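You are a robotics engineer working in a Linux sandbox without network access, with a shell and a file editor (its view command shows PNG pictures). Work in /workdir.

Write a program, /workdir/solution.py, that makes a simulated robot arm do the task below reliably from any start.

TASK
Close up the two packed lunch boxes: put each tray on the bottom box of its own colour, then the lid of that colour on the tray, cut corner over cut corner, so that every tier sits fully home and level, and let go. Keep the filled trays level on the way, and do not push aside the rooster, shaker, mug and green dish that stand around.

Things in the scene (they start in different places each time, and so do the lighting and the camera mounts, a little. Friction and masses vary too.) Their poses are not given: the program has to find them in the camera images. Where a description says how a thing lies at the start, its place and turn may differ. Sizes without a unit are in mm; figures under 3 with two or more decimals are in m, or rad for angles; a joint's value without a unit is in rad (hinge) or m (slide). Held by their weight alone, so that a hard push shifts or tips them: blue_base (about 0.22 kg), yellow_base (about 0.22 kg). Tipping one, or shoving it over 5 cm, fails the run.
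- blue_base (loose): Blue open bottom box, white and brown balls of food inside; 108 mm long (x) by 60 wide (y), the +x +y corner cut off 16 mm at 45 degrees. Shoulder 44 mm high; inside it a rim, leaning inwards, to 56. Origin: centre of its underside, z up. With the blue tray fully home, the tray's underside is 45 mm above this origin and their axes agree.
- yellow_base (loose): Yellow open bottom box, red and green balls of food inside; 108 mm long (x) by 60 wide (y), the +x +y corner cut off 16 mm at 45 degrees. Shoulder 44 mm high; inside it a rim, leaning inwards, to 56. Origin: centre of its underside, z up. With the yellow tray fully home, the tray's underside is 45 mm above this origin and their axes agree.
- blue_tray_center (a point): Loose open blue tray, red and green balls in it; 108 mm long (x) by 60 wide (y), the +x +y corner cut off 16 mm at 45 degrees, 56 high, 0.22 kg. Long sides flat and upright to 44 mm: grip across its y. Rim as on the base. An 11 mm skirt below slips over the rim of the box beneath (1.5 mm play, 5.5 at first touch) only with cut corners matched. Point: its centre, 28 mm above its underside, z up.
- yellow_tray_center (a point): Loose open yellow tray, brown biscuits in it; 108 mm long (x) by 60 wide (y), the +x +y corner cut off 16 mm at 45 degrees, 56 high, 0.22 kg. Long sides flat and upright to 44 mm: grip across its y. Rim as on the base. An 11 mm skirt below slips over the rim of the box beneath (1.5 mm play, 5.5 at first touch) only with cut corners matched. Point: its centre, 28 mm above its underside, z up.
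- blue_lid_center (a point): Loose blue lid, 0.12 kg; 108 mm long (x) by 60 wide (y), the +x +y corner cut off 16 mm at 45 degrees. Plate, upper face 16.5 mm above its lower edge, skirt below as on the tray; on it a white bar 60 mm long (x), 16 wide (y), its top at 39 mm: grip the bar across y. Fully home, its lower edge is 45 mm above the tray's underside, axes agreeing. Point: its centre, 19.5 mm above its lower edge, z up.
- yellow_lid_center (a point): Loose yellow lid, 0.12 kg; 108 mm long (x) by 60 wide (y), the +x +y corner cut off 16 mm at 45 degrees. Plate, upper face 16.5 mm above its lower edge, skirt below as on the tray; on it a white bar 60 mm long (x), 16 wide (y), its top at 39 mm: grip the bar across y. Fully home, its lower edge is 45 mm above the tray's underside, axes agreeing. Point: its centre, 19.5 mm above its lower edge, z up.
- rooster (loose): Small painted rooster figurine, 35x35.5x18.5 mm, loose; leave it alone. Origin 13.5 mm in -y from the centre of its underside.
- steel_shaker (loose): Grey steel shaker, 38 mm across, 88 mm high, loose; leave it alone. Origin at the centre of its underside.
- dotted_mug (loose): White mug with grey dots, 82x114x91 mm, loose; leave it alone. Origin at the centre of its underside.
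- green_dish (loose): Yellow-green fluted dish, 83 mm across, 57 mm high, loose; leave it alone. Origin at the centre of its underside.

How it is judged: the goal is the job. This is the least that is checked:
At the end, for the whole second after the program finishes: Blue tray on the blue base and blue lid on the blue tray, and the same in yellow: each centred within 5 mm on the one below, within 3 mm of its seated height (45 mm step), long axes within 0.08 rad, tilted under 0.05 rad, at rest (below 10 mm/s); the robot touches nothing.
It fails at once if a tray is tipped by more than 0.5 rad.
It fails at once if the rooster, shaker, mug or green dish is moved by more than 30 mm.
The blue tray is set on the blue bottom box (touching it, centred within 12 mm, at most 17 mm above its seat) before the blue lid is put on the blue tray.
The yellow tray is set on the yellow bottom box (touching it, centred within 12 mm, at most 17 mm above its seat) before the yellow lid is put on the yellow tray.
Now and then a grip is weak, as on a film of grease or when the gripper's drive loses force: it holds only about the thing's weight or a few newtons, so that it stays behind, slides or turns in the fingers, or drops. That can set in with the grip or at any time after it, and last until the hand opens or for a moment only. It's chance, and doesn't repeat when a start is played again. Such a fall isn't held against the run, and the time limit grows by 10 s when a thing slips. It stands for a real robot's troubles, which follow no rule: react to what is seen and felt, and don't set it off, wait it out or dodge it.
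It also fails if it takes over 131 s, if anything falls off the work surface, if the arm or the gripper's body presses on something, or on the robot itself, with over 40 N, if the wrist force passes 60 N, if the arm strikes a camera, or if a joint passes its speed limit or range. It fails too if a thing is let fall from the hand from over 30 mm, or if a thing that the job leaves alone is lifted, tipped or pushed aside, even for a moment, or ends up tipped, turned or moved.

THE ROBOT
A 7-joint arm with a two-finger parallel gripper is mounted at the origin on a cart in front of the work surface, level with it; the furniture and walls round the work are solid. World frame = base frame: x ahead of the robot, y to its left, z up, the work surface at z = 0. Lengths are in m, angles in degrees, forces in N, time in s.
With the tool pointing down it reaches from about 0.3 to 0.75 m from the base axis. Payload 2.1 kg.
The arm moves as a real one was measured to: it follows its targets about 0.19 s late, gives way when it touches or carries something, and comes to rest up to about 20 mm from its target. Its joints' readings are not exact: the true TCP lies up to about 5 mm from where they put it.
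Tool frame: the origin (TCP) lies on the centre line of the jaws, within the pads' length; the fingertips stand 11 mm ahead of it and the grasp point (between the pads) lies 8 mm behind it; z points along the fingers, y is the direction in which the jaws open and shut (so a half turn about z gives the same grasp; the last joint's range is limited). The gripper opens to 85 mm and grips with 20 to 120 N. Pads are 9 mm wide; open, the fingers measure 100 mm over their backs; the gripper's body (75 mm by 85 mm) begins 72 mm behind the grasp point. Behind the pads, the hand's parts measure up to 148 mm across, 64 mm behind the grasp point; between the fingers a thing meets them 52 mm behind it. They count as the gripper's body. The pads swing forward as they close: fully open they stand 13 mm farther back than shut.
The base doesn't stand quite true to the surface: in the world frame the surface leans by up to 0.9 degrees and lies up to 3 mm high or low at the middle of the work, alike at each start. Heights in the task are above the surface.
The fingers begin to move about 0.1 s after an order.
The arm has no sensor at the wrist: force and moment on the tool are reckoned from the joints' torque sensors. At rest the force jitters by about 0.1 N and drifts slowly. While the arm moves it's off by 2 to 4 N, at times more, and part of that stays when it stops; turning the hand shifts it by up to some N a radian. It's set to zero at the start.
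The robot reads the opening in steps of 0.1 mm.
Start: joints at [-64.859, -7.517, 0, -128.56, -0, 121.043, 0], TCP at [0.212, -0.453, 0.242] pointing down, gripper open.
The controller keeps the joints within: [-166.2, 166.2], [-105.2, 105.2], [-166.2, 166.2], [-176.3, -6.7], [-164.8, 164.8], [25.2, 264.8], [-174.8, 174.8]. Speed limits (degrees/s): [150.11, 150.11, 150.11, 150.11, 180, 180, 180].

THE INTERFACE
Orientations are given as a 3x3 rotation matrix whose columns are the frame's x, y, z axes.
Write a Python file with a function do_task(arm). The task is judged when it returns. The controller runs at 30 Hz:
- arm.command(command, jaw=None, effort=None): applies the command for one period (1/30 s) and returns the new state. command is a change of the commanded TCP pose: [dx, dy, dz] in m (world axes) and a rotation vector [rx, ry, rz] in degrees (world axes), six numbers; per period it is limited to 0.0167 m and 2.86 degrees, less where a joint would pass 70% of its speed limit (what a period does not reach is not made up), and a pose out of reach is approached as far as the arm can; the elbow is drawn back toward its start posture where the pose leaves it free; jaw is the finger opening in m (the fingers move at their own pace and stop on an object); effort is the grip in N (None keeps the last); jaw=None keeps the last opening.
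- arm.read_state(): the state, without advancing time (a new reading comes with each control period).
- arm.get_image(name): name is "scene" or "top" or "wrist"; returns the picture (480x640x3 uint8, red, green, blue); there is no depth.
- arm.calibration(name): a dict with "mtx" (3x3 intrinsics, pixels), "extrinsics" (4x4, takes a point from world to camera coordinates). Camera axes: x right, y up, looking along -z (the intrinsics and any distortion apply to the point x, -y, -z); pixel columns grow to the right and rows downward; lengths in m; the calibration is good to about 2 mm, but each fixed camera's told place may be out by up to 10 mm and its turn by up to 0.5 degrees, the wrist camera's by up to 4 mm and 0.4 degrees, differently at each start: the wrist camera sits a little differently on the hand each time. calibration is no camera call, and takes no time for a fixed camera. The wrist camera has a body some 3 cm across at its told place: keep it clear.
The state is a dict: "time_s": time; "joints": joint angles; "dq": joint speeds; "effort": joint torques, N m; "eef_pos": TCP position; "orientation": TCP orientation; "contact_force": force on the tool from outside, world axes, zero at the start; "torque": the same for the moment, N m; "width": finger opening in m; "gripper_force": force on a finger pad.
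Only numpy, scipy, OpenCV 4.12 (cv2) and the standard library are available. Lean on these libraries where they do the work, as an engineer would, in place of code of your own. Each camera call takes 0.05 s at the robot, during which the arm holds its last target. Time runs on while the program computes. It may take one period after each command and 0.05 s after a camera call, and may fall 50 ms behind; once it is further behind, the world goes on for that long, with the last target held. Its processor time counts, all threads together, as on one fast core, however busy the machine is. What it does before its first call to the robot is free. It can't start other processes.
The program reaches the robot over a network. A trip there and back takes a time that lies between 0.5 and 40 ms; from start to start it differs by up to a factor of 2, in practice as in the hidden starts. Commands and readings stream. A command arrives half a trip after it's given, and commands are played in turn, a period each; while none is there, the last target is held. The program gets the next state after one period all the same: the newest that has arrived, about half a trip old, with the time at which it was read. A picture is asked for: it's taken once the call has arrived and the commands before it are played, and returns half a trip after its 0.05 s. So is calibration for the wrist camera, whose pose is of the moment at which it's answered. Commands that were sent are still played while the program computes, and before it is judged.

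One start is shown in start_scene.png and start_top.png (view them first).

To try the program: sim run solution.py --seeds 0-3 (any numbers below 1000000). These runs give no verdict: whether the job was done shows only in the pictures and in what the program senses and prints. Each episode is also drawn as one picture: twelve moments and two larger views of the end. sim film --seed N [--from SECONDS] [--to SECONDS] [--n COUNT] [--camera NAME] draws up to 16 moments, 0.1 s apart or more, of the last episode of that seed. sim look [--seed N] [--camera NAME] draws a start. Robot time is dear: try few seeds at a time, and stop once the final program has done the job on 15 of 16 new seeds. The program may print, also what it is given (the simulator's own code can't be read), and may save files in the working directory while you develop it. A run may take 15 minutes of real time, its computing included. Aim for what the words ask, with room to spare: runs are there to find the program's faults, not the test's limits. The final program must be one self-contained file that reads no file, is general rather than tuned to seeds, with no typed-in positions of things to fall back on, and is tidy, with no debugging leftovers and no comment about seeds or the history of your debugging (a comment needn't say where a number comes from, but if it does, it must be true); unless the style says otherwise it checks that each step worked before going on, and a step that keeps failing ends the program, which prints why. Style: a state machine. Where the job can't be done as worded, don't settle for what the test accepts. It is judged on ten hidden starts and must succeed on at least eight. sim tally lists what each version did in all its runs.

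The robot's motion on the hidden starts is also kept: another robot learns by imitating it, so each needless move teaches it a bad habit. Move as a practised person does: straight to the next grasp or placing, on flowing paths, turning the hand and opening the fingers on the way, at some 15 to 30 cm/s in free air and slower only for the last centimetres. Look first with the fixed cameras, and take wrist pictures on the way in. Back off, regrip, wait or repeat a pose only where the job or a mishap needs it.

View /workdir/start_scene.png

View /workdir/start_top.png

```bash
cd /workdir; ls -la; sim --help; sim run --help; sim look --help; sim film --help; nproc; python3 -c "import cv2,scipy,numpy;print(cv2.__version__,scipy.__version__,numpy.__version__)"; pip list 2>/dev/null
```

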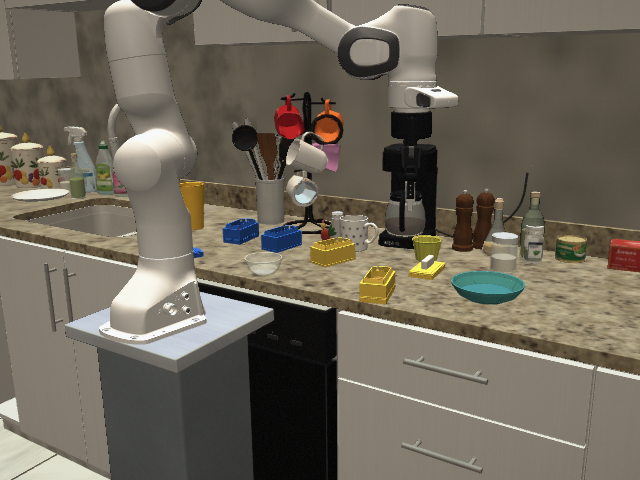

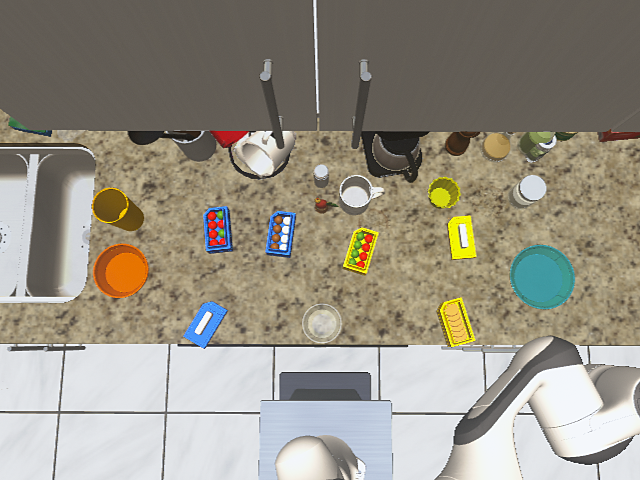

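```text
total 844
drwxr-xr-x  3 agent agent   4096 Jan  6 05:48 .
drwxr-xr-x 23 root  root    4096 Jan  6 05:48 ..
drwxr-xr-x  2 agent agent   4096 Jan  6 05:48 pics
-rw-r--r--  1 agent agent 408233 Jan  1  1970 start_scene.png
-rw-r--r--  1 agent agent 442292 Jan  1  1970 start_top.png
usage: sim [-h] {run,look,film,tally} ...

positional arguments:
  {run,look,film,tally}

options:
  -h, --help            show this help message and exit
usage: sim run [-h] [--seeds SEEDS] [--film] program

positional arguments:
  program

options:
  -h, --help     show this help message and exit
  --seeds SEEDS
  --film
usage: sim look [-h] [--seed SEED] [--camera CAMERA]

options:
  -h, --help       show this help message and exit
  --seed SEED
  --camera CAMERA
usage: sim film [-h] [--seed SEED] [--from START] [--to STOP] [--n N]
                [--camera CAMERA]

options:
  -h, --help       show this help message and exit
  --seed SEED
  --from START
  --to STOP
  --n N
  --camera CAMERA
4
4.12.0 1.16.1 2.3.5
```

```bash
cd /workdir; ls pics; for s in 1 2 3; do sim look --seed $s --camera top; done; sim look --seed 1 --camera wrist; ls pics; sim tally
```

```text
picture: /workdir/pics/look_1.png
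picture: /workdir/pics/look_2.png
picture: /workdir/pics/look_3.png
picture: /workdir/pics/look_4.png
look_1.png
look_2.png
look_3.png
look_4.png
no runs yet
```

View /workdir/pics/look_1.png

View /workdir/pics/look_2.png

View /workdir/pics/look_3.png

View /workdir/pics/look_4.png

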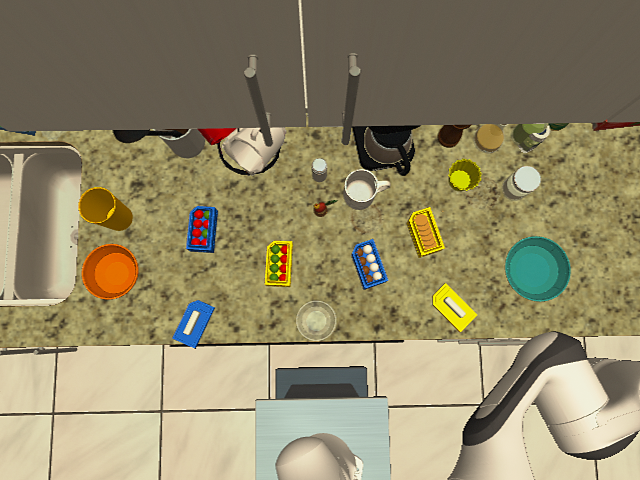

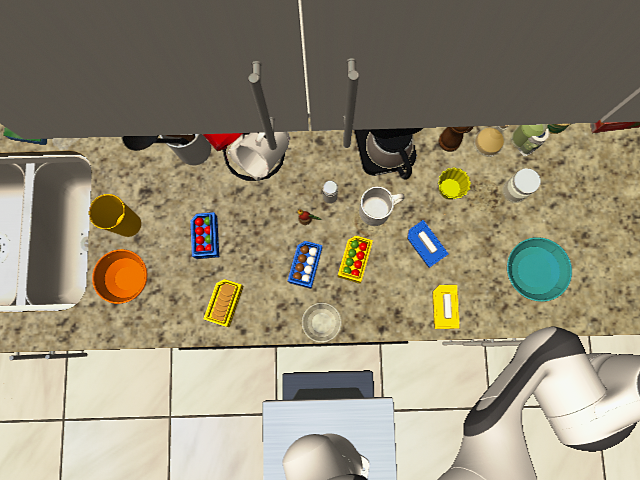

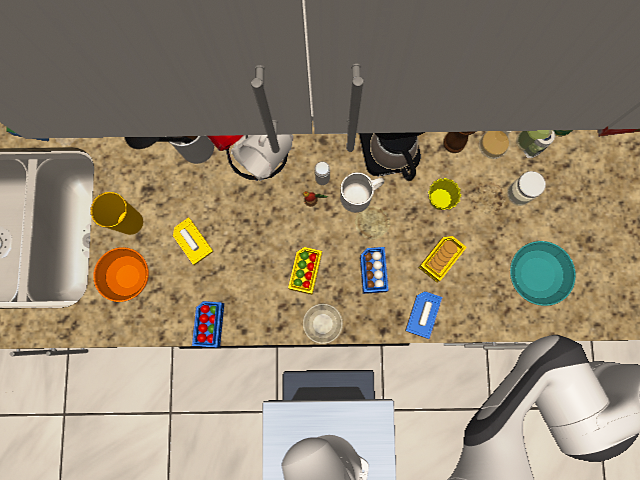

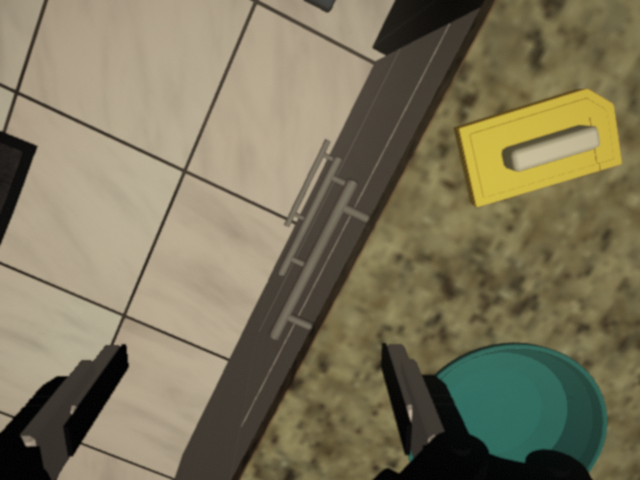

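```bash
mkdir -p /workdir/dev /workdir/data; cd /workdir; cat > dev/probe0.py <<'E'
import numpy as np, pickle, time, os, glob
def do_task(arm):
    np.set_printoptions(precision=4,suppress=True)
    d={}
    s=arm.read_state(); print(s)
    for n in ("top","scene","wrist"):
        c=arm.calibration(n); print(n,c)
        d[n]=(arm.get_image(n),c)
        print(arm.read_state()['time_s'])
    d['s']=s
    k=len(glob.glob('/workdir/data/p0_*'))
    pickle.dump(d,open('/workdir/data/p0_%d_%d.pkl'%(k,os.getpid()),'wb'))
E
sim run dev/probe0.py --seeds 0-1; ls data pics
```

```text
seed 0: ran (1.52 s)
  peaks (forces smoothed over 0.04 s; joint_speed as a share of its limit): {'wrist_N': 0.05, 'joint_speed': 0.0}
  printed:
    {'time_s': 0.0, 'joints': array([ -64.8595,   -7.3368,    0.0013, -128.7316,   -0.    ,  121.0003,
              0.0013]), 'dq': array([-0.088 , -0.0245, -0.0759, -0.0156,  0.0316,  0.1313,  0.0224]), 'effort': array([ -0.0001, -27.4006,  -0.0584,  23.788 ,   0.6723,   2.6208,
             0.0295]), 'eef_pos': array([ 0.2117, -0.451 ,  0.2393]), 'orientation': array([[ 0.4248, -0.9053, -0.0029],
           [-0.9052, -0.4248,  0.0062],
           [-0.0069,  0.    , -1.    ]]), 'contact_force': array([0., 0., 0.]), 'torque': array([-0.0018, -0.0012, -0.0028]), 'gripper_force': 0.0, 'width': 0.085386}
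    top {'mtx': array([[541.7707,   0.    , 323.8097],
           [  0.    , 541.7707, 243.4473],
           [  0.    ,   0.    ,   1.    ]]), 'extrinsics': array([[-0.0003, -0.9999,  0.0113,  0.0116],
           [ 0.9829,  0.0018,  0.1842, -0.5489],
           [-0.1842,  0.0112,  0.9828, -1.2658],
           [ 0.    ,  0.    ,  0.    ,  1.    ]])}
    0.0583
    scene {'mtx': array([[655.5457,   0.    , 312.549 ],
           [  0.    , 655.5457, 241.5373],
           [  0.    ,   0.    ,   1.    ]]), 'extrinsics': array([[ 0.5456, -0.8377, -0.0251, -0.305 ],
           [ 0.2259,  0.1182,  0.967 , -0.1663],
           [-0.807 , -0.5332,  0.2537, -1.3759],
           [ 0.    ,  0.    ,  0.    ,  1.    ]])}
    0.1333
    wrist {'mtx': array([[522.3269,   0.    , 305.7492],
           [  0.    , 522.3269, 248.2687],
           [  0.    ,   0.    ,   1.    ]]), 'extrinsics': array([[ 0.9052,  0.425 , -0.0003, -0.0139],
           [-0.4069,  0.8663, -0.2897,  0.5129],
           [-0.1229,  0.2623,  0.9571, -0.263 ],
           [ 0.    ,  0.    ,  0.    ,  1.    ]])}
    0.2167
seed 1: ran (1.52 s)
  peaks (forces smoothed over 0.04 s; joint_speed as a share of its limit): {'wrist_N': 0.05, 'joint_speed': 0.0}
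  printed:
    {'time_s': 0.0, 'joints': array([ -64.8587,   -7.336 ,    0.0002, -128.7324,    0.0002,  121.0025,
             -0.0003]), 'dq': array([-0.076 ,  0.0059,  0.0803,  0.0552,  0.0418,  0.0692,  0.0459]), 'effort': array([  0.0056, -27.3581,  -0.038 ,  23.8385,   0.7101,   2.6371,
             0.0289]), 'eef_pos': array([ 0.2117, -0.451 ,  0.2393]), 'orientation': array([[ 0.4248, -0.9053, -0.0029],
           [-0.9052, -0.4249,  0.0062],
           [-0.0069, -0.    , -1.    ]]), 'contact_force': array([0., 0., 0.]), 'torque': array([ 0.0027, -0.0062,  0.0018]), 'gripper_force': 0.0, 'width': 0.085386}
    top {'mtx': array([[541.7707,   0.    , 323.8097],
           [  0.    , 541.7707, 243.4473],
           [  0.    ,   0.    ,   1.    ]]), 'extrinsics': array([[-0.019 , -0.9998,  0.0103,  0.0094],
           [ 0.9869, -0.0171,  0.1606, -0.5118],
           [-0.1603,  0.0132,  0.987 , -1.272 ],
           [ 0.    ,  0.    ,  0.    ,  1.    ]])}
    0.0583
    scene {'mtx': array([[655.5457,   0.    , 312.549 ],
           [  0.    , 655.5457, 241.5373],
           [  0.    ,   0.    ,   1.    ]]), 'extrinsics': array([[ 0.5538, -0.8326,  0.0042, -0.3009],
           [ 0.208 ,  0.1433,  0.9676, -0.1638],
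           [-0.8062, -0.535 ,  0.2525, -1.3511],
           [ 0.    ,  0.    ,  0.    ,  1.    ]])}
    0.125
    wrist {'mtx': array([[522.3269,   0.    , 305.7492],
           [  0.    , 522.3269, 248.2687],
           [  0.    ,   0.    ,   1.    ]]), 'extrinsics': array([[ 0.9052,  0.425 , -0.0003, -0.0139],
           [-0.4069,  0.8663, -0.2897,  0.5129],
           [-0.1229,  0.2623,  0.9571, -0.263 ],
           [ 0.    ,  0.    ,  0.    ,  1.    ]])}
    0.2083
2 run
data:
p0_0_939.pkl
p0_1_938.pkl

pics:
look_1.png
look_2.png
look_3.png
look_4.png
```

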